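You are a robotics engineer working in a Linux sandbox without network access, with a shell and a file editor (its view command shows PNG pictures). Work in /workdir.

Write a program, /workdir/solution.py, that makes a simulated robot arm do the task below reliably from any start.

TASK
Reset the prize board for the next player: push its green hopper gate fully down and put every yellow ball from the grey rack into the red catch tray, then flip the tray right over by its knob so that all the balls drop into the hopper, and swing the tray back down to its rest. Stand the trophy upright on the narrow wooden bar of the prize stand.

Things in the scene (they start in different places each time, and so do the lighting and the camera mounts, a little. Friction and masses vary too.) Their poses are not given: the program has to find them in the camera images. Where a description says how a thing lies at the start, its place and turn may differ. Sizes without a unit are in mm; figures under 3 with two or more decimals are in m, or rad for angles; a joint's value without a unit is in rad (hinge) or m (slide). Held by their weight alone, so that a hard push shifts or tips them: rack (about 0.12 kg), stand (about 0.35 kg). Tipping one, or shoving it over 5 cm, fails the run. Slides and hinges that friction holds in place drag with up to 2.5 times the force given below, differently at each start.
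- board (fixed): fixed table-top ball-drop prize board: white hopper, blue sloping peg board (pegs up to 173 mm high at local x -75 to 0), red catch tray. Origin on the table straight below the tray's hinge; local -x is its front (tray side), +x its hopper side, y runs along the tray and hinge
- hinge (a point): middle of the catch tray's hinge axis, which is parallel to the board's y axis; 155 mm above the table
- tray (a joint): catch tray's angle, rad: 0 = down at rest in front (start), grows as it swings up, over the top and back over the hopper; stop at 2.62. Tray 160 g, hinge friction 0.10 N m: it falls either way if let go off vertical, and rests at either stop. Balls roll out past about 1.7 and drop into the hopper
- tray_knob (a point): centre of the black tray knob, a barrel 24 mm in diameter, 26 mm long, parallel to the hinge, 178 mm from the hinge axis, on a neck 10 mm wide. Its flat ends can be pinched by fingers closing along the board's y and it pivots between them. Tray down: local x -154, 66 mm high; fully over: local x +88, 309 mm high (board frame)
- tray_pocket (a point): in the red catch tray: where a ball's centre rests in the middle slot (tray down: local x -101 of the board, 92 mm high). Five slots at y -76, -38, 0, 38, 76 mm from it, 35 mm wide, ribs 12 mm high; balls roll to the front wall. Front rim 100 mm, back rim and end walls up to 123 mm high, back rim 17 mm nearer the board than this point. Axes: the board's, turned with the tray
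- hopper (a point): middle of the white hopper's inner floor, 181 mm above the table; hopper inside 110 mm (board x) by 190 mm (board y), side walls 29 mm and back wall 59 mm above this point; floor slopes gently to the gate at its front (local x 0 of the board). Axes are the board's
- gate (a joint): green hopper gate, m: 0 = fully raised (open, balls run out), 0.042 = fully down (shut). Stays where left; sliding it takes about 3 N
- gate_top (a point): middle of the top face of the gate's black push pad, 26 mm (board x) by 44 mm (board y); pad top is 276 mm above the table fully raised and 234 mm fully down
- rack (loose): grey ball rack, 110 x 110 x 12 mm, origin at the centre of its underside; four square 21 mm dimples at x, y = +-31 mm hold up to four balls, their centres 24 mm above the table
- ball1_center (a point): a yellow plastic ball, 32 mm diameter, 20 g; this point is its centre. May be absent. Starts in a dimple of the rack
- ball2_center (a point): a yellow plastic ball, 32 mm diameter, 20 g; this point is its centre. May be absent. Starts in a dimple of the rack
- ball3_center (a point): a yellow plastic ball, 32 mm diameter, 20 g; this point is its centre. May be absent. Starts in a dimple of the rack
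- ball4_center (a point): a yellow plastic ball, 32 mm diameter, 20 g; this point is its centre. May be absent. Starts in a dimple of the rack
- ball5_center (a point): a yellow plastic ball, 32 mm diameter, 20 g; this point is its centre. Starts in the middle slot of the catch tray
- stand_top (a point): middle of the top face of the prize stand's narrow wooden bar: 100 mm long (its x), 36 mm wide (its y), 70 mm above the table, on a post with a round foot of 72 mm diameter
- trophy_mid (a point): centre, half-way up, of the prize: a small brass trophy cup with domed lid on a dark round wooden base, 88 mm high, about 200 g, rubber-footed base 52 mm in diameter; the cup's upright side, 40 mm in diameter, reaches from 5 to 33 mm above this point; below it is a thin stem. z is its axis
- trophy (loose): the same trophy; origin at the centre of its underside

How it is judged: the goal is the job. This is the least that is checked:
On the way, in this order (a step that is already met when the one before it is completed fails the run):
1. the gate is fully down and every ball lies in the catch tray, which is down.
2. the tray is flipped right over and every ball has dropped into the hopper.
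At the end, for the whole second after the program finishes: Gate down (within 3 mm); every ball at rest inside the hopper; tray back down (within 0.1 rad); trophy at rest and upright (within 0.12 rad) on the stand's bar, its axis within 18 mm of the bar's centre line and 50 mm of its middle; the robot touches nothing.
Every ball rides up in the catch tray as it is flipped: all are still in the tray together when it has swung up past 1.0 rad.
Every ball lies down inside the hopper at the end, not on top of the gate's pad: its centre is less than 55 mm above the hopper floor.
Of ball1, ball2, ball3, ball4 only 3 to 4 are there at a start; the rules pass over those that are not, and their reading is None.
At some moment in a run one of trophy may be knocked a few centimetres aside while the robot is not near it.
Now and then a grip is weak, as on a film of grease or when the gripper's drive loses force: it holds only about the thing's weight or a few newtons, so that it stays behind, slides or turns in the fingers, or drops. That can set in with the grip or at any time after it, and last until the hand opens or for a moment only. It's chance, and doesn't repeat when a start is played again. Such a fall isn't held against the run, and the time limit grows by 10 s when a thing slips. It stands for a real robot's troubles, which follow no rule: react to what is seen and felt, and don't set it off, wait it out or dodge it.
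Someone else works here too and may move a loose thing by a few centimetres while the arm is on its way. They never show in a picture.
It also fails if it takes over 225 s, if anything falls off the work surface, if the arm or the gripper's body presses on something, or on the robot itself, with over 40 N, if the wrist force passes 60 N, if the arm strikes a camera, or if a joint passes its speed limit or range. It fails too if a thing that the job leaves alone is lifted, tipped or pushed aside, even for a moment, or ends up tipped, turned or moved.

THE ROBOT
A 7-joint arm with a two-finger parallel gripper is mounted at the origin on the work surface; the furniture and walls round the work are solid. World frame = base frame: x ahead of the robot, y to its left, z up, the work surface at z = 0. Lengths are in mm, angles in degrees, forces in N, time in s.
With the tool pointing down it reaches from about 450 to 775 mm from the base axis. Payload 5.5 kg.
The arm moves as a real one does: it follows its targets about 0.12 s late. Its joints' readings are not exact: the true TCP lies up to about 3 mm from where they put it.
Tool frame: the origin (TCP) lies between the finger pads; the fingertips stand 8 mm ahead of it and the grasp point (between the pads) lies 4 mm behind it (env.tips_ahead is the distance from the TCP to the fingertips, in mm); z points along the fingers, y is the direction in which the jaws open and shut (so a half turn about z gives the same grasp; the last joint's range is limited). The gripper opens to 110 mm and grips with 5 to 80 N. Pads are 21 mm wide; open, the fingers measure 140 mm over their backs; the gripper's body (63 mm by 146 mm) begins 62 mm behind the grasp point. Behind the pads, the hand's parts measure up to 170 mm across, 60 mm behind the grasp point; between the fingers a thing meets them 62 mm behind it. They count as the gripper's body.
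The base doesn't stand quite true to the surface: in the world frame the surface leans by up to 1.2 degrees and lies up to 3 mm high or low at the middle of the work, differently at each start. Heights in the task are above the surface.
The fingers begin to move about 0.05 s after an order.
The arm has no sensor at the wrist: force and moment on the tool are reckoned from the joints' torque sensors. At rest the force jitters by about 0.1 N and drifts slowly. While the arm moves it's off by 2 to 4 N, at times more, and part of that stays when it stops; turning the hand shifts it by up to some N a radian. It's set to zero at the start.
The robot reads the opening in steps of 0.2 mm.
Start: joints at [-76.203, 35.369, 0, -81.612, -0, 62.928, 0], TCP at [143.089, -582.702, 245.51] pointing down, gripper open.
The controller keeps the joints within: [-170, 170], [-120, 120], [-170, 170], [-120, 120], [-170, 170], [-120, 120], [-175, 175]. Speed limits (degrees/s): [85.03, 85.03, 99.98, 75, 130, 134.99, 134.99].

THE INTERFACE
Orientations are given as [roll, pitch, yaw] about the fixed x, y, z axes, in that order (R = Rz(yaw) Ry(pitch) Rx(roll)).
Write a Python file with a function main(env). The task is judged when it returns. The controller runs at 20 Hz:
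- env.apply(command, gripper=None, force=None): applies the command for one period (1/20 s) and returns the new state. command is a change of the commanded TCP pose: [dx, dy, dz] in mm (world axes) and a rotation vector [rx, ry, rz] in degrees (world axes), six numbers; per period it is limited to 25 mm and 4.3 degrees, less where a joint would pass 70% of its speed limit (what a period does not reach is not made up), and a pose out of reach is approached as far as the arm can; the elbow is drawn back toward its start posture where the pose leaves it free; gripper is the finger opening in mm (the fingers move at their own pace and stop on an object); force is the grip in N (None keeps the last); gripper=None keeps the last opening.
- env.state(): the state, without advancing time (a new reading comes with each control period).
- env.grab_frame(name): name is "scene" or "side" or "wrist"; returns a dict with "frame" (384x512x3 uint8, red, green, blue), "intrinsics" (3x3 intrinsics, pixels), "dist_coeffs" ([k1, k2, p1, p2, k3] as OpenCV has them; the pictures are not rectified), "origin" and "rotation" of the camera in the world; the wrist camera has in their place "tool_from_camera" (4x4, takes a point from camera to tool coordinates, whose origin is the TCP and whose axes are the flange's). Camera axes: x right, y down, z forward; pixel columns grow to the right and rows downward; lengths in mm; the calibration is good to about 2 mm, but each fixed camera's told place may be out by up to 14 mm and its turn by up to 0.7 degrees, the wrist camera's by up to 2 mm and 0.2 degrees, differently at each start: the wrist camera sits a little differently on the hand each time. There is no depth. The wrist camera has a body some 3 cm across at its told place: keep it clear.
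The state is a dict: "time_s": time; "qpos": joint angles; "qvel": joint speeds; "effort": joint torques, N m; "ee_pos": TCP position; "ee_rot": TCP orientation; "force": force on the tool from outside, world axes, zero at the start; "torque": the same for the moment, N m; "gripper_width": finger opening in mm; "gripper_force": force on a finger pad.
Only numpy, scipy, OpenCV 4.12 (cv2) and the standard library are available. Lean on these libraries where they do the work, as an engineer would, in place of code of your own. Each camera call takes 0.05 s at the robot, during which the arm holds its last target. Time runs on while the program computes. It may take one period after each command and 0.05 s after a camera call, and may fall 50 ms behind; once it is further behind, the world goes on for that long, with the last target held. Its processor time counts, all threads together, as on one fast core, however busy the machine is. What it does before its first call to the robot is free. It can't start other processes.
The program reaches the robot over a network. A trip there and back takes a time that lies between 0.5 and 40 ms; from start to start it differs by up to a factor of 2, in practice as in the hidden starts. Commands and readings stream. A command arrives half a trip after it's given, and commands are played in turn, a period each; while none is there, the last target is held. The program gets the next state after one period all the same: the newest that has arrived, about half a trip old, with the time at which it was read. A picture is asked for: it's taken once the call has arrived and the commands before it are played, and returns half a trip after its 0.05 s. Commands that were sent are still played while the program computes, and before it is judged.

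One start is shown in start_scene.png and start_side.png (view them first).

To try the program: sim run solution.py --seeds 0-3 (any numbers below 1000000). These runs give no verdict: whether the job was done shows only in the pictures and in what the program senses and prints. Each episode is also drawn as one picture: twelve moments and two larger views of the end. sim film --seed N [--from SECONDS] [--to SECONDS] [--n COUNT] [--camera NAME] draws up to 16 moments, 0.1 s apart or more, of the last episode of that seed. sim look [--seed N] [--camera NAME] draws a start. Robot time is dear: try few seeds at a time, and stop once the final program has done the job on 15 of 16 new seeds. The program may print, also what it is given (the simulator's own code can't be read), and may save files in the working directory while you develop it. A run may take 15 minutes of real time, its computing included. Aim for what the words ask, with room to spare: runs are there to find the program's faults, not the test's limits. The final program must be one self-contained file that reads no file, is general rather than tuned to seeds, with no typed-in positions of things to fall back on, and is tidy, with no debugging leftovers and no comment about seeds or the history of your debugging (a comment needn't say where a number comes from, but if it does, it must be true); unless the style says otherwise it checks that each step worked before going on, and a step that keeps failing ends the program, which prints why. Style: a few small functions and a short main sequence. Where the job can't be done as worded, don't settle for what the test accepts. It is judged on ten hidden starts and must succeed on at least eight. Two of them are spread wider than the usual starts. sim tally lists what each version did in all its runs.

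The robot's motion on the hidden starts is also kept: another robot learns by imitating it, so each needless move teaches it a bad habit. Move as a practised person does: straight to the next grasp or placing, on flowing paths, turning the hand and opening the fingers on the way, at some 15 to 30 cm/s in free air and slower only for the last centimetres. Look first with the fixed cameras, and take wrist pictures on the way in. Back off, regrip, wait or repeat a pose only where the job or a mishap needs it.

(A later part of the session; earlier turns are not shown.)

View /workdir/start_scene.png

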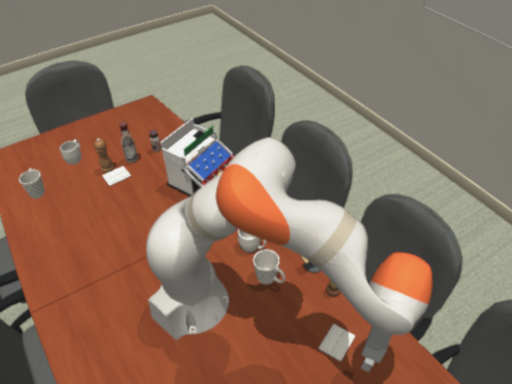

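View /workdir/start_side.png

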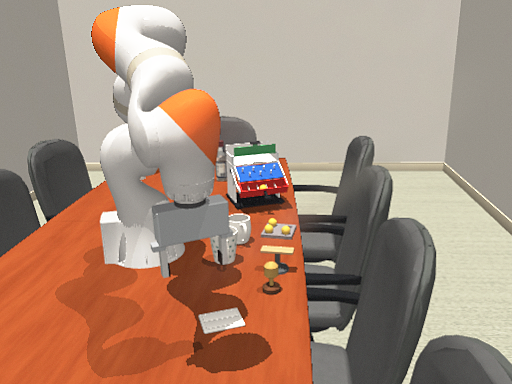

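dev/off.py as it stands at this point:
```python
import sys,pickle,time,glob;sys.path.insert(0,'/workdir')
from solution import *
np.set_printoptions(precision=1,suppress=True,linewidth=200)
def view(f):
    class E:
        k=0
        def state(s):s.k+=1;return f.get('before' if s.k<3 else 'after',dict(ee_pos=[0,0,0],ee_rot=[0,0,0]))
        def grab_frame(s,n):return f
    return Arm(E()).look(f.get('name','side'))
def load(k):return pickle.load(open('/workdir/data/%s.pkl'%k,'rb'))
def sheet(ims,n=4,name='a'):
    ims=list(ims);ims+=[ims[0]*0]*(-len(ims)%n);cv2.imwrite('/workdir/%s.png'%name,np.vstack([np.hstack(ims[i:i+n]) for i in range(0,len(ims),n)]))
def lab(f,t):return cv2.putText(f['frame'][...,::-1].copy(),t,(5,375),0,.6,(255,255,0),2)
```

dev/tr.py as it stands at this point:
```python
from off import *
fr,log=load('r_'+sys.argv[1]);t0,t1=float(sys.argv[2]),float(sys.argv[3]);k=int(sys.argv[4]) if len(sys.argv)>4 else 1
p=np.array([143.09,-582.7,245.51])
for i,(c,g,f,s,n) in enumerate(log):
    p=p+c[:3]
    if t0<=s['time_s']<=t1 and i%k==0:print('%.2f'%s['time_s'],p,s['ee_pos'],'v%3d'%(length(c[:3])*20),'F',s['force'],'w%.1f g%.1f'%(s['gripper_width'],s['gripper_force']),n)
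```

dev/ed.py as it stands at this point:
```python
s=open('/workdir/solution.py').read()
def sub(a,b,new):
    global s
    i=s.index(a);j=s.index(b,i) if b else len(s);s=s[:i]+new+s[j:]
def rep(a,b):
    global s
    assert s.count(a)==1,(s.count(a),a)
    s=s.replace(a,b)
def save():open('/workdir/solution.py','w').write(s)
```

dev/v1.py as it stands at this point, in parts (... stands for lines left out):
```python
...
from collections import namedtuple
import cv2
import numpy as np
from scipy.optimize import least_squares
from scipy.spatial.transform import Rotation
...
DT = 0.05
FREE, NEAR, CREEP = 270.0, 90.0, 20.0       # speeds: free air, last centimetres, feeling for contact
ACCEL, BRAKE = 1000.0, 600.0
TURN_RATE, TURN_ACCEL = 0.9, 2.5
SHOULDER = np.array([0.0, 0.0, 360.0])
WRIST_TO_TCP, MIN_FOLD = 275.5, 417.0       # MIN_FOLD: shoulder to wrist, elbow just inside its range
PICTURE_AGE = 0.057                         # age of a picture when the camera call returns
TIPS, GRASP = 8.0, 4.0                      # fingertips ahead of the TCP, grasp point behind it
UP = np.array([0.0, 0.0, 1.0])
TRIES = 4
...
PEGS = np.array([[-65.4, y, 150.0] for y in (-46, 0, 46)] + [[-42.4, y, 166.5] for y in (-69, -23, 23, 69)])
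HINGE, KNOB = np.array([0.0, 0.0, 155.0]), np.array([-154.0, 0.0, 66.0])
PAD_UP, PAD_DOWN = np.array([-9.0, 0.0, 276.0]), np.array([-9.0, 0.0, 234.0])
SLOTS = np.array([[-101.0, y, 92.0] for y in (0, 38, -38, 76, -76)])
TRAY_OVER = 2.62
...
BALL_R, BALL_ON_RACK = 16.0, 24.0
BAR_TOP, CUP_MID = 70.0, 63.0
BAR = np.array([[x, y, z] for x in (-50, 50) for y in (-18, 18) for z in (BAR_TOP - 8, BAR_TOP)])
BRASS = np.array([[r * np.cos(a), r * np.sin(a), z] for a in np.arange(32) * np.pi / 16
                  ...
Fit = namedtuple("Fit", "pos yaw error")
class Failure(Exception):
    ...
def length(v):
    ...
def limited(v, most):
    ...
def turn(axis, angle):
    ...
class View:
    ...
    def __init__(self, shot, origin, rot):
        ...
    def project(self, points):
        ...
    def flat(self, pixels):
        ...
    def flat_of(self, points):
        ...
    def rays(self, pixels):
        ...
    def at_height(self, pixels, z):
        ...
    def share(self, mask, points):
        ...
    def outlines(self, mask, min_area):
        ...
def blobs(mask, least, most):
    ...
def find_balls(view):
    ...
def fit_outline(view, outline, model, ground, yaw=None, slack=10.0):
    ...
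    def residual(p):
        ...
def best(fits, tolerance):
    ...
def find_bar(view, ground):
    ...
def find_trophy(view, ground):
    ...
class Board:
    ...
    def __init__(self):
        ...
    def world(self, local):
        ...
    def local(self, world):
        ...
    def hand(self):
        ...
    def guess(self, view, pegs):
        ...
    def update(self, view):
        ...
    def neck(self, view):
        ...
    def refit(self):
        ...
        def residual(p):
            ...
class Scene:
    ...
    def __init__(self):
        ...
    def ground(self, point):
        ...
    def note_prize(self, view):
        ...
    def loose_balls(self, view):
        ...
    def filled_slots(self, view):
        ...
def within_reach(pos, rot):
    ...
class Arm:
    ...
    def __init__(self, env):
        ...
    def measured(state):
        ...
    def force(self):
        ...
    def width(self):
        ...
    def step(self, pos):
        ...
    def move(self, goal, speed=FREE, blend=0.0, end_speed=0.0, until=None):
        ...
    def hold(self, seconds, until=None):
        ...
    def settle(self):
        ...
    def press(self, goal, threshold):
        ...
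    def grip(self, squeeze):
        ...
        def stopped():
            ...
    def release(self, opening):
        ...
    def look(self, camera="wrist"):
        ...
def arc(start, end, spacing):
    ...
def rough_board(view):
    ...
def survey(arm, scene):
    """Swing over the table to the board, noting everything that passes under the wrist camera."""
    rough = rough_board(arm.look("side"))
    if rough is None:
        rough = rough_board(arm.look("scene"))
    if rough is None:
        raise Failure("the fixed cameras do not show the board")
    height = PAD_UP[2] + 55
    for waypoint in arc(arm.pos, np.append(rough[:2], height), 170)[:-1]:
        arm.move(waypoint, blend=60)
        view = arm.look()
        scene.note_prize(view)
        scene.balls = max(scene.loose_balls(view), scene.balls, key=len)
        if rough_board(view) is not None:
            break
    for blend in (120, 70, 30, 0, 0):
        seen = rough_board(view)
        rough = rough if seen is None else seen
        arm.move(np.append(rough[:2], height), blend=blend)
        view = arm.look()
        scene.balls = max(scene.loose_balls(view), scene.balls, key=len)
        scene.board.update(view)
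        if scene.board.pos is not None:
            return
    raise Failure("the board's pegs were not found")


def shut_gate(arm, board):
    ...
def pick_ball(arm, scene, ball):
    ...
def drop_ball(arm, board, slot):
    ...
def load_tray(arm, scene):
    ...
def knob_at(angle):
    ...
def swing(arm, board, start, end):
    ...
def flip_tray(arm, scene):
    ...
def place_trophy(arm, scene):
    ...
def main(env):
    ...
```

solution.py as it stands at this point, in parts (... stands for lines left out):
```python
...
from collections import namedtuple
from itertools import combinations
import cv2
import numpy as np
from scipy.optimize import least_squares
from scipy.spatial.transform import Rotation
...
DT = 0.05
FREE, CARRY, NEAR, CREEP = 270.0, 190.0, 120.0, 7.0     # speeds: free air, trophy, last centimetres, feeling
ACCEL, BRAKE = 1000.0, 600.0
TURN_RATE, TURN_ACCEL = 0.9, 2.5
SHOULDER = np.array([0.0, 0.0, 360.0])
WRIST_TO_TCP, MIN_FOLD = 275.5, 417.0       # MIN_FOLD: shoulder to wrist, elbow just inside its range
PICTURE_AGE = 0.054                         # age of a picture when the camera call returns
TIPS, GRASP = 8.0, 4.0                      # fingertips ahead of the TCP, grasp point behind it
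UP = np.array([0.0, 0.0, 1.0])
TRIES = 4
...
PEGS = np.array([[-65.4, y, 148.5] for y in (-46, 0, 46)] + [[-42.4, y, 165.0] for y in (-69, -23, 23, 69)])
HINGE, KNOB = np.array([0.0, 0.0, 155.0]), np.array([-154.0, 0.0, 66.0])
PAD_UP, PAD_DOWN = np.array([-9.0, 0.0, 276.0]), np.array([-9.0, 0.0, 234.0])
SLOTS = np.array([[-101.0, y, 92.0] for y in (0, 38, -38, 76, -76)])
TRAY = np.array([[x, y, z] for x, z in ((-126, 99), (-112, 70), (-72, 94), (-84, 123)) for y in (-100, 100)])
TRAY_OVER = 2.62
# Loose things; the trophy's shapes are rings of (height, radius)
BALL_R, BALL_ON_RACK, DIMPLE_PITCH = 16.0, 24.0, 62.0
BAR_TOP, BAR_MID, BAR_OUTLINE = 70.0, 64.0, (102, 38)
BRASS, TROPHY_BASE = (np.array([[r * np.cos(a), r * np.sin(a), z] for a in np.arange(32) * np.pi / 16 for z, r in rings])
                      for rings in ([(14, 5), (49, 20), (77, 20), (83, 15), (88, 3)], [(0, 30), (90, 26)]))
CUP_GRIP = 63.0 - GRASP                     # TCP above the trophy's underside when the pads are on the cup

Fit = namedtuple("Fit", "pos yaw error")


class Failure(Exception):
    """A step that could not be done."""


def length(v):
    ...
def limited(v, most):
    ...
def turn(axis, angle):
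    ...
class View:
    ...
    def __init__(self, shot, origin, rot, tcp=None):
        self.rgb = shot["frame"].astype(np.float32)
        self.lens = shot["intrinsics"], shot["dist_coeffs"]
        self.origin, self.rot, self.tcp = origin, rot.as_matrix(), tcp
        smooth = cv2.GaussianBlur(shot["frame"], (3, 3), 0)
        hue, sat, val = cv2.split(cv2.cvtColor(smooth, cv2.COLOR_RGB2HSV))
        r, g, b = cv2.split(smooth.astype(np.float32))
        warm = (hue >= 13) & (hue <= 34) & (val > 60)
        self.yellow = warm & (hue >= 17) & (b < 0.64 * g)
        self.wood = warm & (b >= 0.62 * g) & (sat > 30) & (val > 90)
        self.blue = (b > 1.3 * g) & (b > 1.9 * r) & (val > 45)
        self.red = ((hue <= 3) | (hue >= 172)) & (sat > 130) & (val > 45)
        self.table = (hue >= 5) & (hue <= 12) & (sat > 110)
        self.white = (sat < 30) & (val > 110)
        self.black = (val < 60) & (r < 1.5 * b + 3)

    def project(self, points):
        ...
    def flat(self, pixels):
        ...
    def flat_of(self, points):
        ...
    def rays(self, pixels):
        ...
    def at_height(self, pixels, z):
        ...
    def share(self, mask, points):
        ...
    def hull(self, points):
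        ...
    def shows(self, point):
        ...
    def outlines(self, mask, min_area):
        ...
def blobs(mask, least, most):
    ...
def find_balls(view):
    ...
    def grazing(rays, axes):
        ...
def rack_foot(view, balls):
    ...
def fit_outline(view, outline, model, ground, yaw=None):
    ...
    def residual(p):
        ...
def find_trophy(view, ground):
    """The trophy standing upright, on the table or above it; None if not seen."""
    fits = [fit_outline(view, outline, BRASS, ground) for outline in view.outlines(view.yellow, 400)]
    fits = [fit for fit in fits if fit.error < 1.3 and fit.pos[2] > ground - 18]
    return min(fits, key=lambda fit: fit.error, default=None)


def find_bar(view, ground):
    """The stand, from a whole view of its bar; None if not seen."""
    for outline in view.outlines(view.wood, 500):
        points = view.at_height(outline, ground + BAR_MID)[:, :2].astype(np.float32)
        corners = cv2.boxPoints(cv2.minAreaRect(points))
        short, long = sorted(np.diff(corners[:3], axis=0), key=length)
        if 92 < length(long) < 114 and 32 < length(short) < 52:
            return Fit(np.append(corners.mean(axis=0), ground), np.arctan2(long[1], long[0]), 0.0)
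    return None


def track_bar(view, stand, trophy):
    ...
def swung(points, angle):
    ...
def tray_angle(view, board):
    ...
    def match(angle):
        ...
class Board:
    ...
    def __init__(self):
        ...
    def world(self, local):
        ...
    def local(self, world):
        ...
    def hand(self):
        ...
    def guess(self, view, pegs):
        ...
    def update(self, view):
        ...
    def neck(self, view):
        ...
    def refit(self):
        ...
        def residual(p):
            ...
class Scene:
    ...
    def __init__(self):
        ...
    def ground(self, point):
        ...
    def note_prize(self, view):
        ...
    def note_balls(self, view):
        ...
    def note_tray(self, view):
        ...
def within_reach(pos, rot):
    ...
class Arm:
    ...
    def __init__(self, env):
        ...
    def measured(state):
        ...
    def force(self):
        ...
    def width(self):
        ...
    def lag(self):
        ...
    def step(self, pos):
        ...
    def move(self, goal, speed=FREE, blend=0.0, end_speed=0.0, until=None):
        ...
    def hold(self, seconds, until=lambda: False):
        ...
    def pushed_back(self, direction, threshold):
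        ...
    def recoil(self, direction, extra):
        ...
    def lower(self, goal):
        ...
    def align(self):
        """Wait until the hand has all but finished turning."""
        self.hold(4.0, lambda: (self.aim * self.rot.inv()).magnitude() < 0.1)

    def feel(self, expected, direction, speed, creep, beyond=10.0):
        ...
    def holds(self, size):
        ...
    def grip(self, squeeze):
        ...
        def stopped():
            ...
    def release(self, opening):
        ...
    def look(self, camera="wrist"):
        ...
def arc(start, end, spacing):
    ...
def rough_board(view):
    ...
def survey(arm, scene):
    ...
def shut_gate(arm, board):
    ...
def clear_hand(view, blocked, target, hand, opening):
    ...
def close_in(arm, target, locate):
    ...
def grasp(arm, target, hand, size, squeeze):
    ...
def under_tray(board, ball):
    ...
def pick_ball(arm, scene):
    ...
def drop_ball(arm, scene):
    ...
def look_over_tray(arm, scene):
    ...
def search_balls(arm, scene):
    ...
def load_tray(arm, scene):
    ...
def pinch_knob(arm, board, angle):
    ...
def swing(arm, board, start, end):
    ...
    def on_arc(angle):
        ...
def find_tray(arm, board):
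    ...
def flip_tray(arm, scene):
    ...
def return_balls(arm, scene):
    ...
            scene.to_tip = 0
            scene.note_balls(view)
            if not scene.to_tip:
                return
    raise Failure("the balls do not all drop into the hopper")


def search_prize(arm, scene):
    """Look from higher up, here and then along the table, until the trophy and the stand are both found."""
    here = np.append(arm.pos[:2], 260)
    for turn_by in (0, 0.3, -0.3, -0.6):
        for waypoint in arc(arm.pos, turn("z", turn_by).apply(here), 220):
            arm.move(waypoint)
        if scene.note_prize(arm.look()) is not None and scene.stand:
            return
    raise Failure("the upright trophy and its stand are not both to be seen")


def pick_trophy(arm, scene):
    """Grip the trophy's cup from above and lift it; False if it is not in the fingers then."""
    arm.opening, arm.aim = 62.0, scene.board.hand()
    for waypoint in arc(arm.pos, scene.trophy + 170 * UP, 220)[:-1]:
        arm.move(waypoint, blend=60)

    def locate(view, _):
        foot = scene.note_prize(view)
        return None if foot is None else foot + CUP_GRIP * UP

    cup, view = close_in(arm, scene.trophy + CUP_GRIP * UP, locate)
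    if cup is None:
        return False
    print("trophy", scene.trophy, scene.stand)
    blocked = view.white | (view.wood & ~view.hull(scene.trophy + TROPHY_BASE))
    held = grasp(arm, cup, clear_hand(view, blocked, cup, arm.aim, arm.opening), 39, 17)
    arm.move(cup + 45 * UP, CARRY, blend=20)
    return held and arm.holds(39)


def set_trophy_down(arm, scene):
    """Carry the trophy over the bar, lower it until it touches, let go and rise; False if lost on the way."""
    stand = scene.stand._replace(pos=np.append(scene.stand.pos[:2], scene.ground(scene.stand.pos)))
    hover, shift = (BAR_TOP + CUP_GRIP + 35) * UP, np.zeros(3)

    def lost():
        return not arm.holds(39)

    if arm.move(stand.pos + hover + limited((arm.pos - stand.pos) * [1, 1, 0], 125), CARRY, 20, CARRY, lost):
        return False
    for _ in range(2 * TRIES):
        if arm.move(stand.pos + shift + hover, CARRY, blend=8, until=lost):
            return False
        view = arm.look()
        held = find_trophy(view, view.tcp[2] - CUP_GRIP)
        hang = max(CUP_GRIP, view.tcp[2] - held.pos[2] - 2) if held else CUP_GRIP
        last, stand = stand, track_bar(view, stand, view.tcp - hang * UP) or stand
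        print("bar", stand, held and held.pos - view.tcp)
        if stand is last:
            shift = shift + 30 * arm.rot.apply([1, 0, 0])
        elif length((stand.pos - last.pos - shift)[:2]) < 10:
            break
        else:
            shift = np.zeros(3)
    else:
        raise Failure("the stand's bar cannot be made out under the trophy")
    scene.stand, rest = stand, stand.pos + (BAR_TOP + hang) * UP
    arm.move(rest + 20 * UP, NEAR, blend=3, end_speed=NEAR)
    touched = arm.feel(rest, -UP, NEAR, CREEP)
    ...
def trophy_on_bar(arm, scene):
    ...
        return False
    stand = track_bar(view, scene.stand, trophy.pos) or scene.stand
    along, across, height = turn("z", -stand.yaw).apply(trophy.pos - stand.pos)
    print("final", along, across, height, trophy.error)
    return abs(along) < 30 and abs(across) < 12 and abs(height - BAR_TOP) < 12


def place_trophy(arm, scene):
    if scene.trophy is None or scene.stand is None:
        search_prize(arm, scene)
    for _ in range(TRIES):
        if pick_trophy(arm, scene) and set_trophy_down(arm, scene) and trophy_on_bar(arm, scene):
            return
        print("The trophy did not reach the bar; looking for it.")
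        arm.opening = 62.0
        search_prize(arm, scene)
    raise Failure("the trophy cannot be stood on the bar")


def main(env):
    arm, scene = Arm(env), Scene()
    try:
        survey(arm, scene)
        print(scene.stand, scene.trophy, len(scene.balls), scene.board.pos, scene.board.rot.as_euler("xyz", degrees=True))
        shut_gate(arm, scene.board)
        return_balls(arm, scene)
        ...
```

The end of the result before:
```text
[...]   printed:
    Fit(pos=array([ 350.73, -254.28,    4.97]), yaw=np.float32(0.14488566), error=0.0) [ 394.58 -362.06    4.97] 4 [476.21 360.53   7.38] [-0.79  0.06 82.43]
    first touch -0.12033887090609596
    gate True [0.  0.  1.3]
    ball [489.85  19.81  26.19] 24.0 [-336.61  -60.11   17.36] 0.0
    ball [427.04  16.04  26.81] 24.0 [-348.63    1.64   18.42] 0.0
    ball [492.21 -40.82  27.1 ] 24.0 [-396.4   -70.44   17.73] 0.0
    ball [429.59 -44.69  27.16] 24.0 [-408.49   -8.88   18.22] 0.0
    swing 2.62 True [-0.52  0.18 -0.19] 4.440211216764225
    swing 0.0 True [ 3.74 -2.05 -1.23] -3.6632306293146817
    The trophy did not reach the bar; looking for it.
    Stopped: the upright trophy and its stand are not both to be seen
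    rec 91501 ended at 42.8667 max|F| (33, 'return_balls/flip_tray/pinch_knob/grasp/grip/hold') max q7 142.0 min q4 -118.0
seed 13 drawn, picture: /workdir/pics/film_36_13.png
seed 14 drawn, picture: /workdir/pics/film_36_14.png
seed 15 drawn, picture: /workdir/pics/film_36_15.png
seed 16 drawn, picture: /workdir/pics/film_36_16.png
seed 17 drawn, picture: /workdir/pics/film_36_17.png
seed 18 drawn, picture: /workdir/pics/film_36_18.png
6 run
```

```bash
cd /workdir/dev; python3 - <<'E'
from off import *
ims=[]
for k,t in (('135244',33),('130069',35),('91501',35)):
    fr,log=load('r_'+k)
    for i,f in enumerate(fr):
        if f['after']['time_s']>t:
            v=view(f);print(k,i,v.tcp,[(g.pos,round(g.error,2)) for g in [fit_outline(v,o,BRASS,0) for o in v.outlines(v.yellow,400)]]);ims.append(lab(f,'%s %d %s %.1f'%(k,i,f['tag'],f['after']['time_s'])))
sheet(ims)
E
python3 tr.py 135244 34 37 2;python3 tr.py 135244 4.6 7.2 1
```

View /workdir/a.png

```text
135244 20 [ 434.3 -133.7  157.5] [(array([ 395.5, -241.1,   -1.4]), np.float64(0.21))]
135244 21 [ 406.8 -214.4  124.2] [(array([ 396.1, -240.9,   -1.1]), np.float64(0.15))]
135244 22 [ 392.4 -246.1  254.8] [(array([ 394.3, -241.7,    2. ]), np.float64(0.19))]
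135244 23 [ 393.3 -244.9  228.7] [(array([ 394.3, -241.6,    2.6]), np.float64(0.21))]
135244 24 [ 394.1 -242.6  150.2] [(array([ 394.2, -240.9,    1.1]), np.float64(0.17))]
135244 25 [ 313.5 -348.4  165.3] [(array([ 311.9, -347.6,  104.6]), np.float64(0.32))]
135244 26 [ 304.4 -363.6  189.3] [(array([ 304.3, -363.7,   70.7]), np.float64(0.56))]
130069 18 [405.6 141.  151.3] []
130069 19 [435.5 -93.8 153. ] [(array([ 361.7, -185.6,   -6.2]), np.float64(0.76))]
130069 20 [ 391.5 -173.5  116.3] [(array([ 357.2, -179.9,  -13.4]), np.float64(0.45))]
130069 21 [ 366.  -182.3  103.6] [(array([ 360.8, -180.5,   -9.1]), np.float64(0.27))]
130069 22 [ 371.  -222.9  157.3] [(array([ 371.8, -223.7,  101.2]), np.float64(0.66))]
130069 23 [ 377.9 -245.9  182. ] [(array([ 381.1, -247.9,   63.1]), np.float64(0.42))]
91501 19 [454.4 210.6 159.1] []
91501 20 [ 426.2 -291.2  158.3] []
91501 21 [ 402.7 -344.4  136.5] []
91501 22 [ 396.4 -358.3  255.4] []
91501 23 [ 482.8 -226.9  260. ] []
91501 24 [ 276.5 -455.1  260. ] []
91501 25 [ 130.2 -517.1  260. ] []
34.07 [ 433.8 -134.4  157.4] [ 441.7 -104.7  161.5] v270 F [ 3.3  2.7 -0.8] w62.0 g0.0 place_trophy/pick_trophy/close_in/move
34.17 [ 427.3 -160.3  153.7] [ 435.1 -130.6  157.9] v270 F [0.4 3.4 1. ] w62.0 g0.0 place_trophy/pick_trophy/close_in/move
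34.33 [ 419.2 -183.4  143.4] [ 426.9 -161.6  152.9] v268 F [2.4 5.4 3.3] w62.0 g0.0 place_trophy/pick_trophy/close_in/move
34.43 [ 410.3 -205.1  129.9] [ 420.5 -180.6  144.3] v270 F [1.8 2.8 0.7] w62.0 g0.0 place_trophy/pick_trophy/close_in/move
34.53 [ 402.2 -224.8  117.7] [ 411.9 -201.9  131.9] v229 F [ 1.2  2.4 -0.1] w62.0 g0.0 place_trophy/pick_trophy/close_in/move
34.70 [ 396.7 -238.3  107.6] [ 400.4 -229.1  115.1] v160 F [ 0.4  1.6 -0.1] w62.0 g0.0 place_trophy/pick_trophy/grasp/lower/move
34.80 [ 395.  -242.6   96.2] [ 397.5 -236.7  108.1] v119 F [0.9 1.  1.2] w62.0 g0.0 place_trophy/pick_trophy/grasp/lower/move
34.90 [ 395.3 -242.1   84.2] [ 395.6 -241.5   97.6] v119 F [2.5 0.9 0.5] w62.0 g0.0 place_trophy/pick_trophy/grasp/lower/move
35.00 [ 395.7 -241.5   72.2] [ 395.4 -242.    85.9] v119 F [ 2.4  1.6 -0.2] w62.0 g0.0 place_trophy/pick_trophy/grasp/lower/move
35.10 [ 396.  -241.1   62.1] [ 395.7 -241.6   74. ] v 85 F [ 2.5  1.7 -0.3] w62.0 g0.0 place_trophy/pick_trophy/grasp/lower/move
35.20 [ 396.1 -240.9   58. ] [ 395.9 -241.2   64.2] v 25 F [ 1.9  0.6 -1. ] w62.0 g0.0 place_trophy/pick_trophy/grasp/lower/move
35.30 [ 396.1 -240.9   57.9] [ 396.  -240.9   59.3] v  0 F [ 1.2  1.3 -0.1] w62.0 g0.0 place_trophy/pick_trophy/grasp/lower/hold
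35.40 [ 396.1 -240.9   57.9] [ 396.  -240.9   58.1] v  0 F [1.6 1.2 0.9] w62.0 g0.0 place_trophy/pick_trophy/grasp/grip/hold
35.50 [ 396.1 -240.9   57.9] [ 396.1 -240.9   58. ] v  0 F [5.7 0.8 4.6] w39.4 g13.6 place_trophy/pick_trophy/grasp/grip/hold
35.60 [ 396.1 -240.9   60.4] [ 396.1 -240.9   58. ] v 50 F [ 1.7  1.8 -0. ] w39.4 g16.9 place_trophy/pick_trophy/move
35.70 [ 396.1 -240.9   72.9] [ 395.9 -240.8   61. ] v150 F [ 2.7  2.7 -3.1] w39.2 g17.0 place_trophy/pick_trophy/move
35.80 [ 396.1 -240.9   88.9] [ 396.  -240.8   71.9] v144 F [ 1.5  1.5 -2. ] w39.2 g17.0 place_trophy/pick_trophy/move
35.90 [ 392.3 -245.9  105.7] [ 395.8 -241.5   87. ] v190 F [ 4.2  3.  28.4] w30.7 g21.7 place_trophy/set_trophy_down/move
36.00 [ 390.5 -248.3  128.8] [ 393.1 -245.1  104. ] v249 F [ 1.5  0.9 -1.6] w17.4 g0.0 place_trophy/search_prize/move
36.10 [ 390.9 -247.8  155.8] [ 391.1 -247.6  126. ] v270 F [ 2.2  0.9 -0.8] w50.8 g0.0 place_trophy/search_prize/move
36.20 [ 391.3 -247.3  182.8] [ 391.2 -247.9  151.9] v269 F [ 2.8  2.1 -0.8] w60.7 g0.0 place_trophy/search_prize/move
36.30 [ 391.6 -246.8  209.3] [ 391.5 -247.5  178.7] v261 F [2.7 1.2 0. ] w62.0 g0.0 place_trophy/search_prize/move
36.40 [ 391.9 -246.4  231. ] [ 391.9 -247.1  204.9] v201 F [1.2 2.  1.1] w62.0 g0.0 place_trophy/search_prize/move
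36.50 [ 392.1 -246.1  246.6] [ 392.2 -246.7  227. ] v141 F [2.4 1.8 0.6] w62.0 g0.0 place_trophy/search_prize/move
36.60 [ 392.3 -245.9  256.3] [ 392.4 -246.3  243.5] v 81 F [1.  0.8 0.3] w62.0 g0.0 place_trophy/search_prize/move
36.70 [ 392.3 -245.9  260. ] [ 392.4 -246.1  254.1] v 21 F [1.2 1.  1. ] w62.0 g0.0 place_trophy/search_prize/move
36.87 [ 392.5 -245.6  254.6] [ 392.5 -246.   259.2] v 78 F [1.5 2.7 2.1] w62.0 g0.0 place_trophy/pick_trophy/close_in/move
36.97 [ 392.8 -245.   239.3] [ 392.6 -245.7  254.2] v178 F [1.7 1.8 2.7] w62.0 g0.0 place_trophy/pick_trophy/close_in/move
4.60 [464.5 322.9 324.9] [466.  293.7 325.7] v236 F [1.1 1.7 0.4] w27.1 g0.0 shut_gate/move
4.65 [464.2 333.3 324.7] [465.5 306.6 325.4] v206 F [0.9 1.  0.1] w9.9 g0.0 shut_gate/move
4.70 [463.9 342.1 324.5] [465.  318.6 325.1] v176 F [ 1.3  1.5 -0. ] w3.4 g0.0 shut_gate/move
4.75 [463.6 349.5 324.3] [464.5 329.3 324.8] v146 F [0.9 2.1 0.7] w1.2 g0.0 shut_gate/move
4.86 [463.4 355.2 322.3] [463.7 345.5 324.4] v121 F [1.4 3.7 0.7] w0.5 g0.0 shut_gate/move
4.91 [463.3 359.1 318.4] [463.6 349.5 323.7] v110 F [2.4 0.4 1.4] w0.5 g0.0 shut_gate/move
4.96 [463.2 361.2 312.9] [463.6 353.7 321.9] v117 F [1.9 1.7 2.3] w0.5 g0.0 shut_gate/move
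5.01 [463.2 363.  307.2] [463.5 357.4 318.5] v119 F [1.4 1.9 2.2] w0.5 g0.0 shut_gate/move
5.06 [463.1 364.7 301.5] [463.3 360.1 313.9] v119 F [2.3 1.8 1.8] w0.5 g0.0 shut_gate/move
5.11 [463.1 366.5 295.9] [463.3 362.3 308.7] v115 F [1.9 1.2 1.4] w0.5 g0.0 shut_gate/move
5.16 [463.1 366.8 292.5] [463.2 364.2 303.1] v 68 F [1.3 2.2 0.3] w0.5 g0.0 shut_gate/move
5.21 [463.1 366.8 289.5] [463.1 365.5 298.1] v 59 F [ 0.7  2.9 -0.1] w0.5 g0.0 shut_gate/move
5.26 [463.1 366.9 286.5] [463.  366.3 294.1] v 59 F [-0.4  2.6  1.1] w0.5 g0.0 shut_gate/move
5.31 [463.1 366.9 283.5] [463.  366.6 290.7] v 59 F [1.1 1.8 1.3] w0.5 g0.0 shut_gate/move
5.36 [463.  367.  280.5] [463.  366.8 287.5] v 59 F [1.3 2.  0.8] w0.5 g0.0 shut_gate/move
5.41 [463.  367.  277.5] [463.  366.9 284.4] v 59 F [1.4 1.5 0.8] w0.5 g0.0 shut_gate/move
5.46 [463.  367.1 274.5] [463.1 367.  281.4] v 59 F [1.5 1.2 0.8] w0.5 g0.0 shut_gate/move
5.51 [463.  367.1 271.5] [463.  367.  278.4] v 59 F [1.9 2.2 0.6] w0.5 g0.0 shut_gate/move
5.56 [463. 367. 268.] [463.  367.1 275.5] v 70 F [0.9 0.  5.4] w0.5 g1.9 shut_gate/feel/move
5.61 [463.  366.9 264.5] [463.  367.1 272.4] v 70 F [0.5 0.7 6. ] w0.5 g1.9 shut_gate/feel/move
5.66 [462.9 366.8 261. ] [463. 367. 269.] v 70 F [-0.   2.2  4.2] w0.5 g1.9 shut_gate/feel/move
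5.71 [462.9 366.7 257.5] [462.9 367.  265.6] v 70 F [1.1 3.4 4.7] w0.5 g1.9 shut_gate/feel/move
5.76 [462.8 366.6 254. ] [462.9 367.  262.2] v 69 F [1.3 4.5 4.7] w0.5 g1.9 shut_gate/feel/move
5.81 [462.8 366.5 250.5] [462.9 367.  258.7] v 69 F [0.5 5.4 5.2] w0.5 g1.9 shut_gate/feel/move
5.86 [462.8 366.4 247.7] [462.8 366.9 255.3] v 56 F [0.5 6.1 5.2] w0.5 g1.9 shut_gate/feel/move
5.91 [462.8 366.4 247.4] [462.8 366.9 252. ] v  6 F [-0.5  6.6  4.3] w0.5 g1.9 shut_gate/feel/move
5.96 [462.8 366.4 247. ] [462.8 366.8 249.6] v  6 F [0.7 6.4 3.4] w0.5 g1.9 shut_gate/feel/move
6.01 [462.8 366.4 246.7] [462.8 366.7 248.3] v  6 F [0.9 6.2 4.5] w0.5 g1.9 shut_gate/feel/move
6.06 [462.8 366.4 246.3] [462.8 366.7 247.6] v  6 F [1.2 5.8 4.7] w0.5 g1.9 shut_gate/feel/move
6.11 [462.8 366.4 246. ] [462.8 366.7 247.1] v  6 F [0.6 6.4 4.7] w0.5 g1.9 shut_gate/feel/move
6.16 [462.8 366.4 245.6] [462.8 366.7 246.7] v  6 F [0.6 6.1 5.1] w0.5 g1.9 shut_gate/feel/move
6.21 [462.8 366.4 245.3] [462.8 366.7 246.3] v  6 F [0.5 6.9 5.6] w0.5 g1.8 shut_gate/feel/move
6.26 [462.8 366.4 244.9] [462.8 366.7 245.9] v  6 F [-0.   6.8  5.6] w0.5 g1.9 shut_gate/feel/move
6.31 [462.8 366.4 244.6] [462.8 366.7 245.6] v  6 F [0.6 6.6 5.8] w0.5 g1.8 shut_gate/feel/move
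6.36 [462.8 366.4 244.2] [462.8 366.7 245.2] v  6 F [0.5 6.5 5.6] w0.5 g1.9 shut_gate/feel/move
6.41 [462.8 366.4 243.9] [462.8 366.7 244.9] v  6 F [0.7 6.5 5.8] w0.5 g1.9 shut_gate/feel/move
6.46 [462.8 366.4 243.5] [462.8 366.7 244.5] v  6 F [-0.3  5.8 13.8] w0.5 g5.7 shut_gate/feel/move
6.51 [462.8 366.4 244.9] [462.8 366.8 244.5] v 28 F [-1.5  4.4 19.6] w0.5 g8.9 shut_gate/feel/recoil
6.56 [462.8 366.4 247.4] [462.8 366.7 244.6] v 50 F [0.5 5.6 6.5] w0.5 g2.5 shut_gate/move
6.61 [462.8 366.4 252.4] [462.7 366.5 245.4] v100 F [ 1.3  2.5 -0.6] w0.5 g0.0 shut_gate/move
6.66 [462.8 366.4 259.9] [462.6 366.3 247.8] v150 F [ 1.3  1.6 -1.7] w0.5 g0.0 shut_gate/move
6.71 [462.8 366.4 268.5] [462.6 366.3 252.3] v170 F [ 1.7  2.3 -2.4] w0.5 g0.0 shut_gate/move
6.76 [462.5 365.  275. ] [462.7 366.3 258.8] v132 F [ 0.1  3.  -0.6] w0.5 g0.0 return_balls/load_tray/pick_ball/close_in/move
6.81 [462.  362.3 279.3] [462.7 366.  265.9] v103 F [1.1 1.4 0.6] w7.3 g0.0 return_balls/load_tray/pick_ball/close_in/move
6.86 [461.3 358.2 281.6] [462.5 364.7 272.2] v 93 F [2.  2.1 1.2] w23.2 g0.0 return_balls/load_tray/pick_ball/close_in/move
6.91 [460.4 352.9 281.7] [462.1 362.4 276.8] v107 F [1.2 4.1 1.9] w39.9 g0.0 return_balls/load_tray/pick_ball/close_in/move
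6.96 [459.2 346.4 279.7] [461.5 358.7 279.6] v139 F [1.8 3.9 1.7] w46.5 g0.0 return_balls/load_tray/pick_ball/close_in/move
7.01 [457.8 338.6 275.5] [460.6 353.8 280.3] v178 F [3.  2.8 3.1] w48.6 g0.0 return_balls/load_tray/pick_ball/close_in/move
7.06 [456.3 329.7 269. ] [459.6 347.6 278.9] v222 F [3.6 3.3 3. ] w49.6 g0.0 return_balls/load_tray/pick_ball/close_in/move
7.11 [454.5 319.6 260.4] [458.3 340.3 275.2] v267 F [2.3 3.7 2.3] w49.9 g0.0 return_balls/load_tray/pick_ball/close_in/move
7.16 [452.7 309.5 251.7] [456.9 331.7 269.5] v269 F [2.  3.5 2. ] w49.9 g0.0 return_balls/load_tray/pick_ball/close_in/move
```

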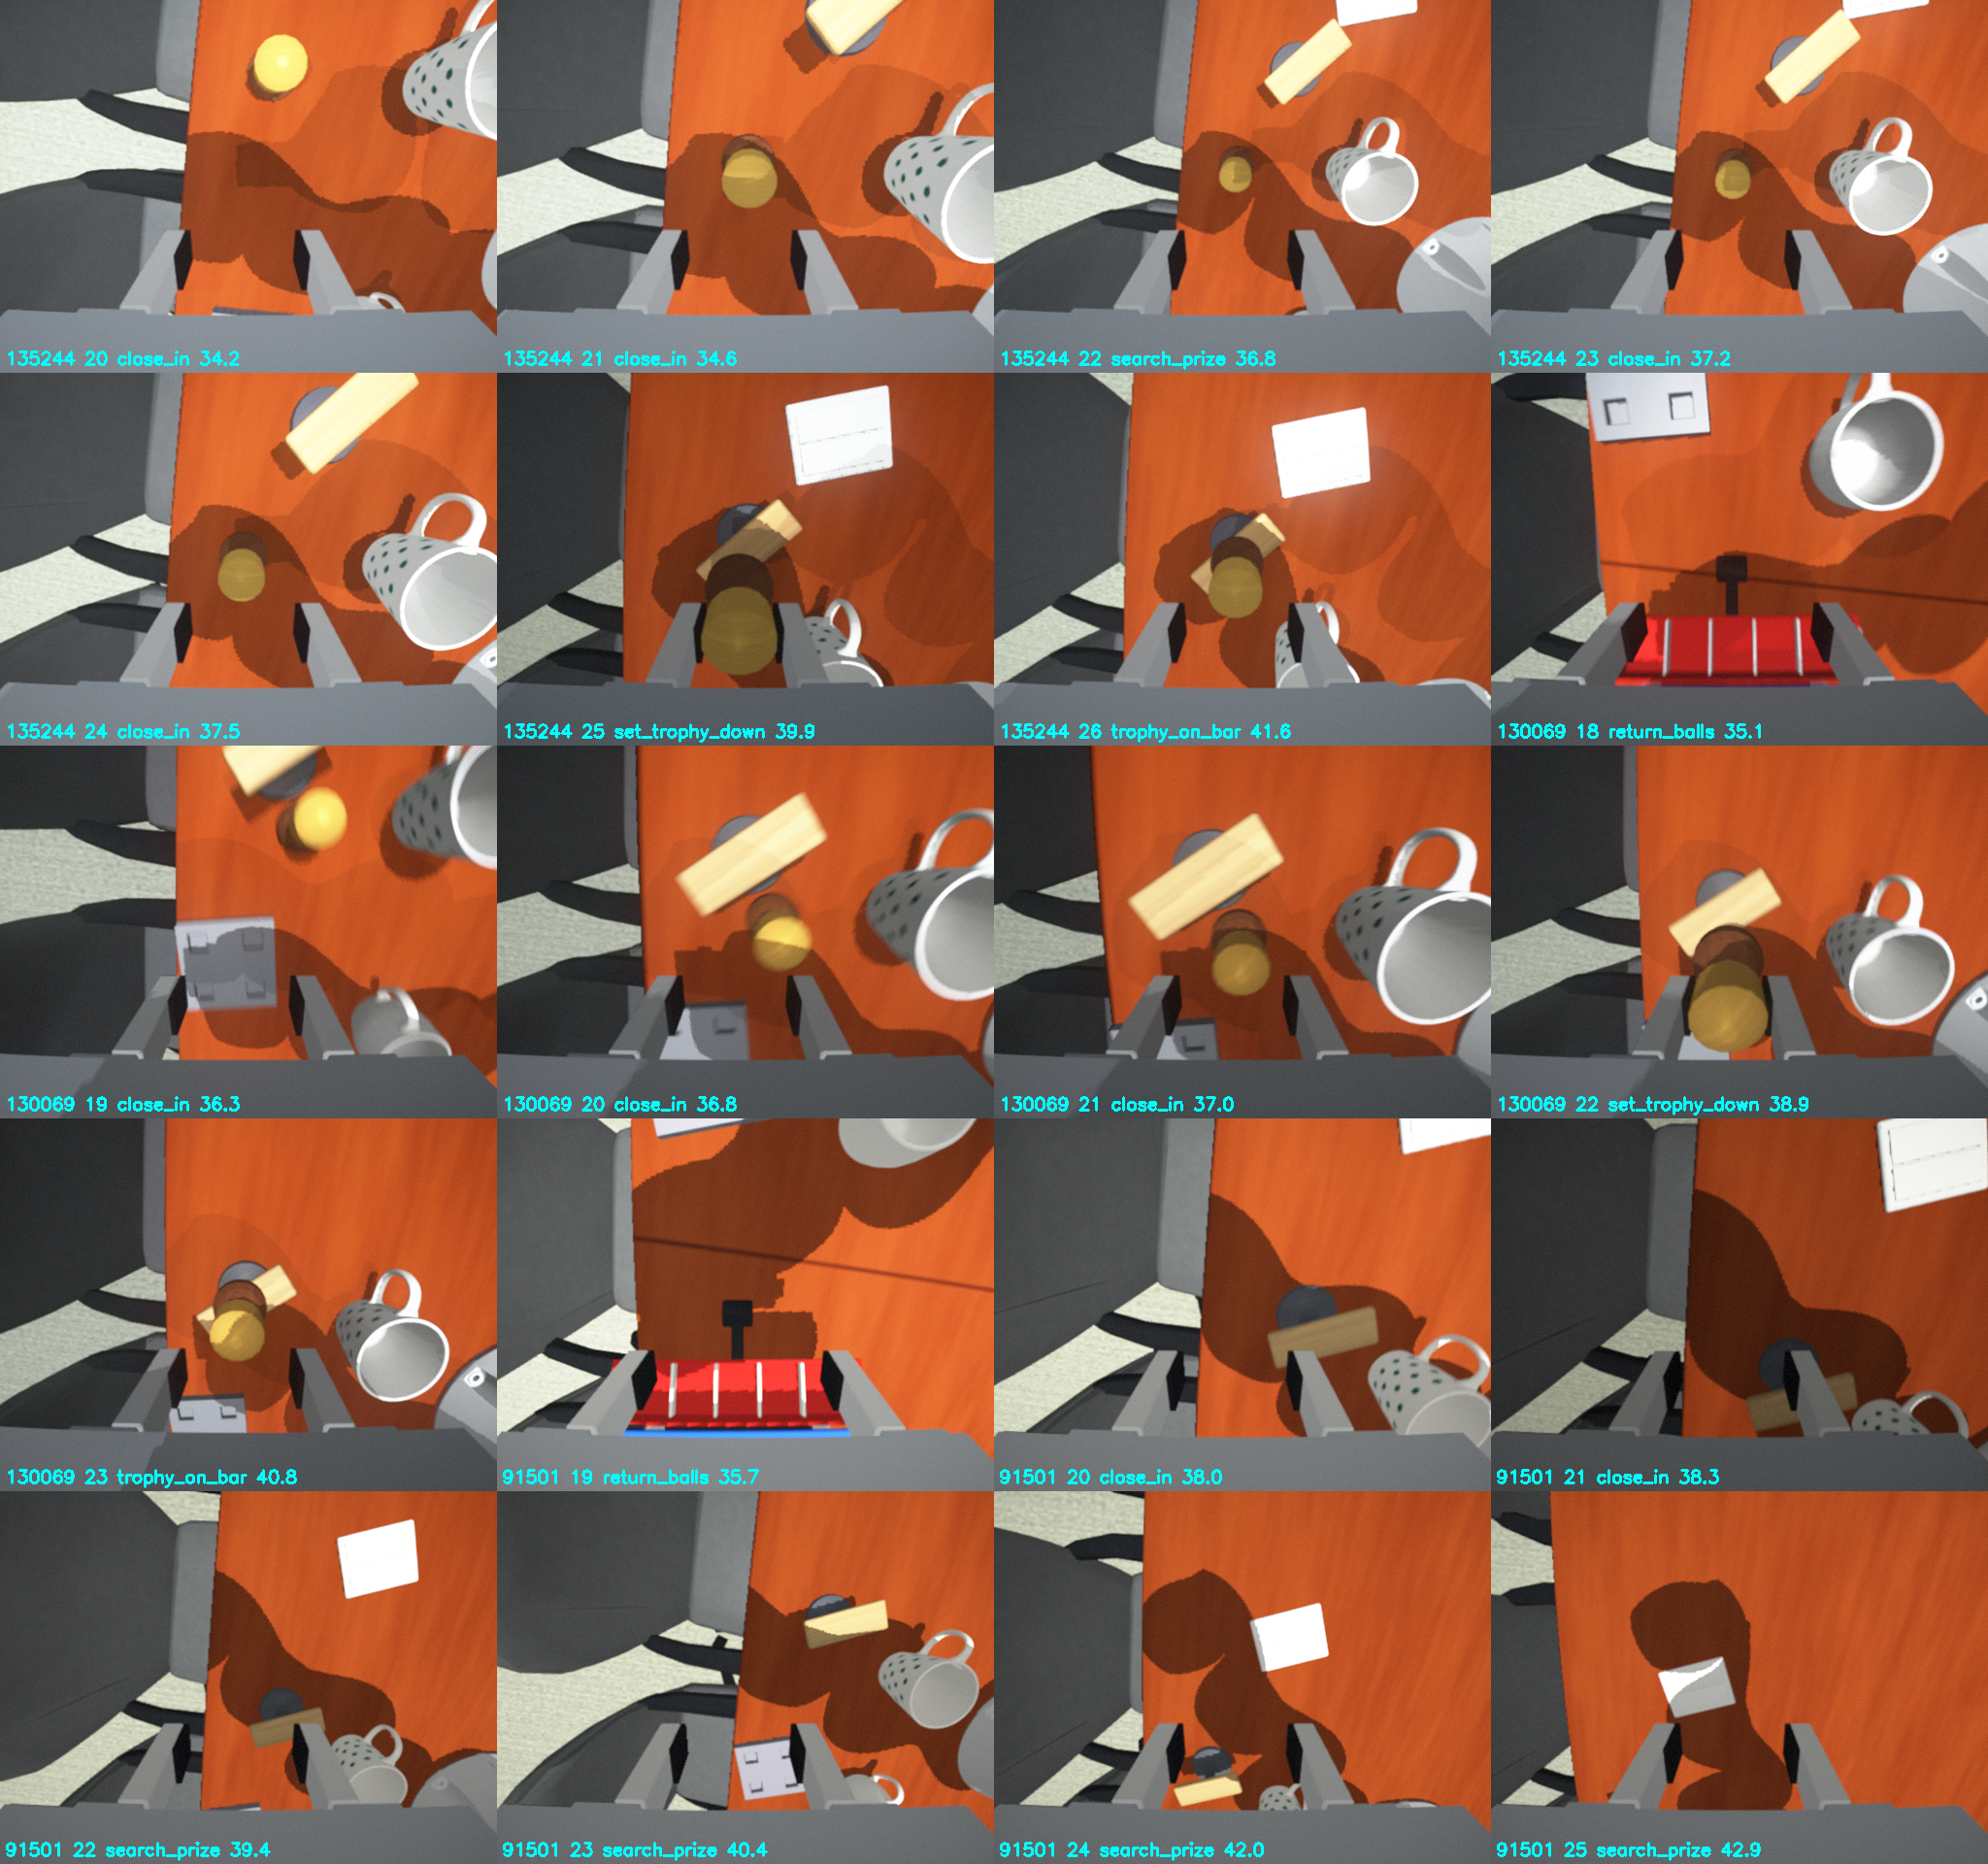

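```bash
cd /workdir; sim film --seed 18 --from 17.7 --to 19.9 --n 12 --camera side
```

View /workdir/pics/part_2_18.png

```text
picture: /workdir/pics/part_2_18.png
```

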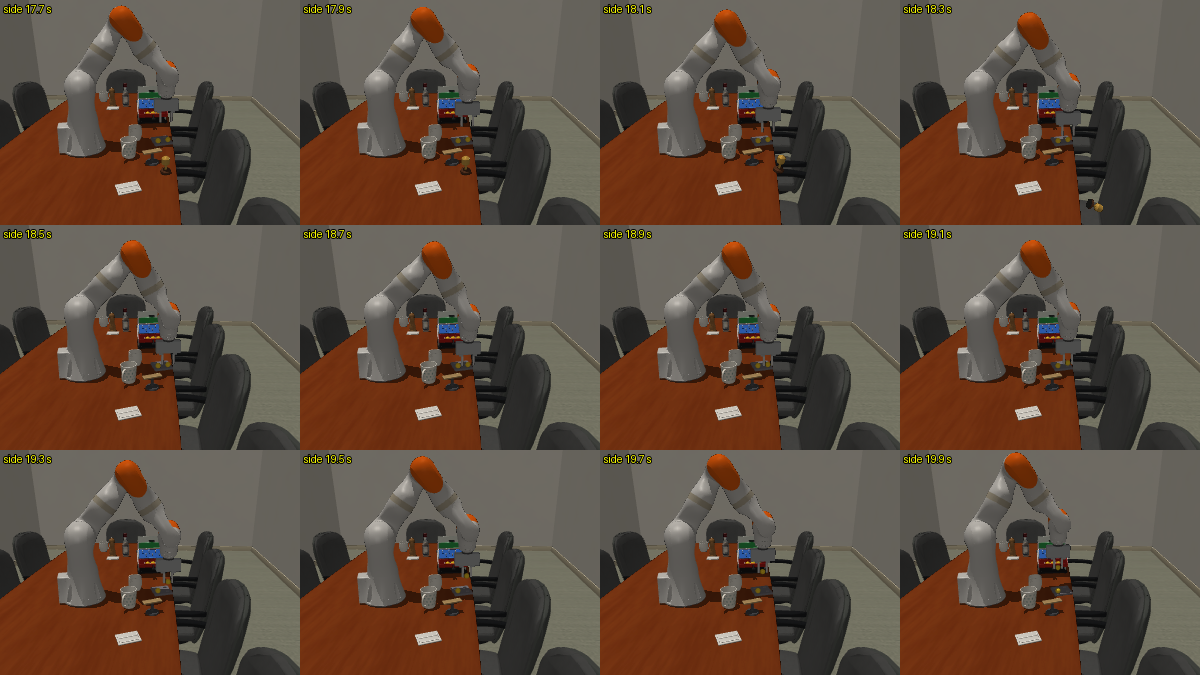

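```bash
cd /workdir/dev; python3 - <<'E'
from ed import *
rep("(hue <= 34) & (val > 60)","(hue <= 34) & (val > 40)")
rep("& (sat > 30) & (val > 90)","& (sat > 30)")
rep('''
Fit = named''','''FALLEN = Rotation.from_euler("y", 95, degrees=True)     # the trophy lying on the rims of its base and cup
FALLEN_CUP = 21.0                           # height of the cup's middle then

Fit = named''')
rep('''def find_bar(''','''def find_fallen_trophy(view, ground):
    """The lying trophy: the table under its cup, and the heading from base to cup; None if not seen."""
    model = FALLEN.apply(BRASS - (CUP_GRIP + GRASP) * UP) + FALLEN_CUP * UP
    fits = [fit_outline(view, outline, model, ground, yaw)
            for outline in view.outlines(view.yellow, 400) for yaw in np.arange(4) * np.pi / 2]
    fits = [fit for fit in fits if fit.error < 2.0 and abs(fit.pos[2] - ground) < 25]
    return min(fits, key=lambda fit: fit.error, default=None)


def find_bar(''')
sub("def search_prize","def pick_trophy",'''def search_prize(arm, scene):
    """Look from higher up, here and then along the table. Returns the trophy if it lies on its side."""
    arm.opening, here = 62.0, np.append(arm.pos[:2], 260)
    for turn_by in (0, 0.3, -0.3, -0.6):
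        for waypoint in arc(arm.pos, turn("z", turn_by).apply(here), 220):
            arm.move(waypoint)
        view = arm.look()
        upright = scene.note_prize(view) is not None
        fallen = None if upright else find_fallen_trophy(view, scene.ground(view.origin))
        if scene.stand and (upright or fallen):
            return fallen
    raise Failure("the trophy or its stand is not to be seen on the table")


def turn_hand(arm, yaw):
    """Point the hand down at a yaw, by way of the middle of the last joint's range."""
    for heading in (np.arctan2(arm.pos[1], arm.pos[0]) + np.pi, yaw):
        arm.aim = turn("z", heading) * turn("x", np.pi)
        arm.align()


def raise_fallen_trophy(arm, scene, fallen):
    """Grip the lying trophy from above, lay the hand level so that it stands, and put it on the bar."""
    arm.move(fallen.pos + 150 * UP + 30 * arm.rot.apply([1, 0, 0]))
    for _ in range(2 * TRIES):      # it may still be rolling
        arm.hold(0.3)
        last, fallen = fallen, find_fallen_trophy(arm.look(), scene.ground(fallen.pos))
        if not fallen or length((fallen.pos - last.pos)[:2]) < 5:
            break
    print("fallen", fallen)
    if not fallen:
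        return
    cup = np.append(fallen.pos[:2], scene.ground(fallen.pos) + FALLEN_CUP)
    arm.move(cup + 120 * UP)
    turn_hand(arm, fallen.yaw)
    held = grasp(arm, cup, arm.aim, 39, 30)
    arm.move(cup + 180 * UP, CARRY)
    bar = np.append(scene.stand.pos[:2], scene.ground(scene.stand.pos) + BAR_TOP)
    if held:
        arm.move(bar + 130 * UP, CARRY)
        turn_hand(arm, np.arctan2(bar[1], bar[0]) + np.pi / 2)
        arm.aim = arm.aim * FALLEN
        arm.align()
    if arm.holds(39):
        ahead = arm.aim.apply(UP)
        rest = bar + (CUP_GRIP + GRASP) * UP
        print("touch", arm.feel(rest + 3 * UP, -UP, NEAR, CREEP, beyond=14), arm.pos - rest, arm.state["qpos"])
        arm.release(62.0)
        arm.move(rest - 60 * ahead + 15 * UP, NEAR, blend=10)
        arm.move(rest - 60 * ahead + 110 * UP)
    arm.aim = scene.board.hand()
    arm.align()


''')
sub("def place_trophy","def main",'''def place_trophy(arm, scene):
    fallen = search_prize(arm, scene) if scene.trophy is None or scene.stand is None else None
    for _ in range(TRIES):
        if fallen:
            raise_fallen_trophy(arm, scene, fallen)
            arm.move(scene.stand.pos + 200 * UP)
        if (fallen or pick_trophy(arm, scene) and set_trophy_down(arm, scene)) and trophy_on_bar(arm, scene):
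            return
        print("The trophy did not reach the bar; looking for it.")
        fallen = search_prize(arm, scene)
    raise Failure("the trophy cannot be stood on the bar")


''')
rep("        self.hold(4.0, lambda","        self.hold(6.0, lambda")
save()
E
cat > topple.py <<'E'

POST=False
def shut_gate(arm,board):pass
def return_balls(arm,scene):
    arm.move(scene.board.world([-200,0,250]))
    assert pick_trophy(arm,scene)
    spot=scene.trophy+(scene.trophy-scene.stand.pos)*.15;spot[:2]*=SPOT/length(spot[:2])
    arm.move(spot+100*UP);a=np.radians(HEAD)
    arm.aim=Rotation.from_rotvec(np.radians(42)*np.array([-np.sin(a),np.cos(a),0]))*arm.aim;arm.align();arm.hold(.5)
    arm.move(spot+68*UP);arm.hold(.3);arm.release(80);arm.hold(.5);arm.move(spot+220*UP);arm.aim=scene.board.hand();arm.align()
E
cat > got.sh <<'E'
cd /workdir; cat solution.py dev/rec.py dev/topple.py > dev/recorded.py; echo "HEAD=$2;SPOT=$3" >> dev/recorded.py; sim run dev/recorded.py --seeds $1
E
sed -i 's/^    for waypoint in arc(arm.pos, np.append(rough/XX/' /dev/null; sh got.sh 4 -90 480
```

```text
seed 4: ran (19.85 s)
  peaks (forces smoothed over 0.04 s; joint_speed as a share of its limit): {'wrist_N': 28.37, 'joint_speed': 0.49}
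  printed:
    Fit(pos=array([ 399.2 , -203.45,    2.88]), yaw=np.float32(-0.38972685), error=0.0) [ 335.2  -364.57    2.88] 3 [438.15 334.84   4.51] [-0.13  0.22 82.06]
    trophy [ 334.26 -366.52    2.53] Fit(pos=array([ 399.2 , -203.45,    2.88]), yaw=np.float32(-0.38972685), error=0.0)
    trophy [ 308.29 -318.6     3.59] Fit(pos=array([ 399.2 , -203.45,    2.88]), yaw=np.float32(-0.38972685), error=0.0)
    bar Fit(pos=array([ 399.2 , -204.45,    3.73]), yaw=np.float64(-0.389726847410202), error=np.float64(-849.8065185546875)) [ -0.9    0.31 -59.08]
    touch True [ 0.    0.   -1.31]
    final -0.7277954463904375 -0.052567534910575156 68.01569609592516 0.24696894483353793
    Done.
    rec 114978 ended at 18.4917 max|F| (34, 'place_trophy/set_trophy_down/feel/recoil') max q7 109.0 min q4 -115.0
seed 4 drawn, picture: /workdir/pics/film_37_4.png
1 run
sed: couldn't edit /dev/null: not a regular file
```

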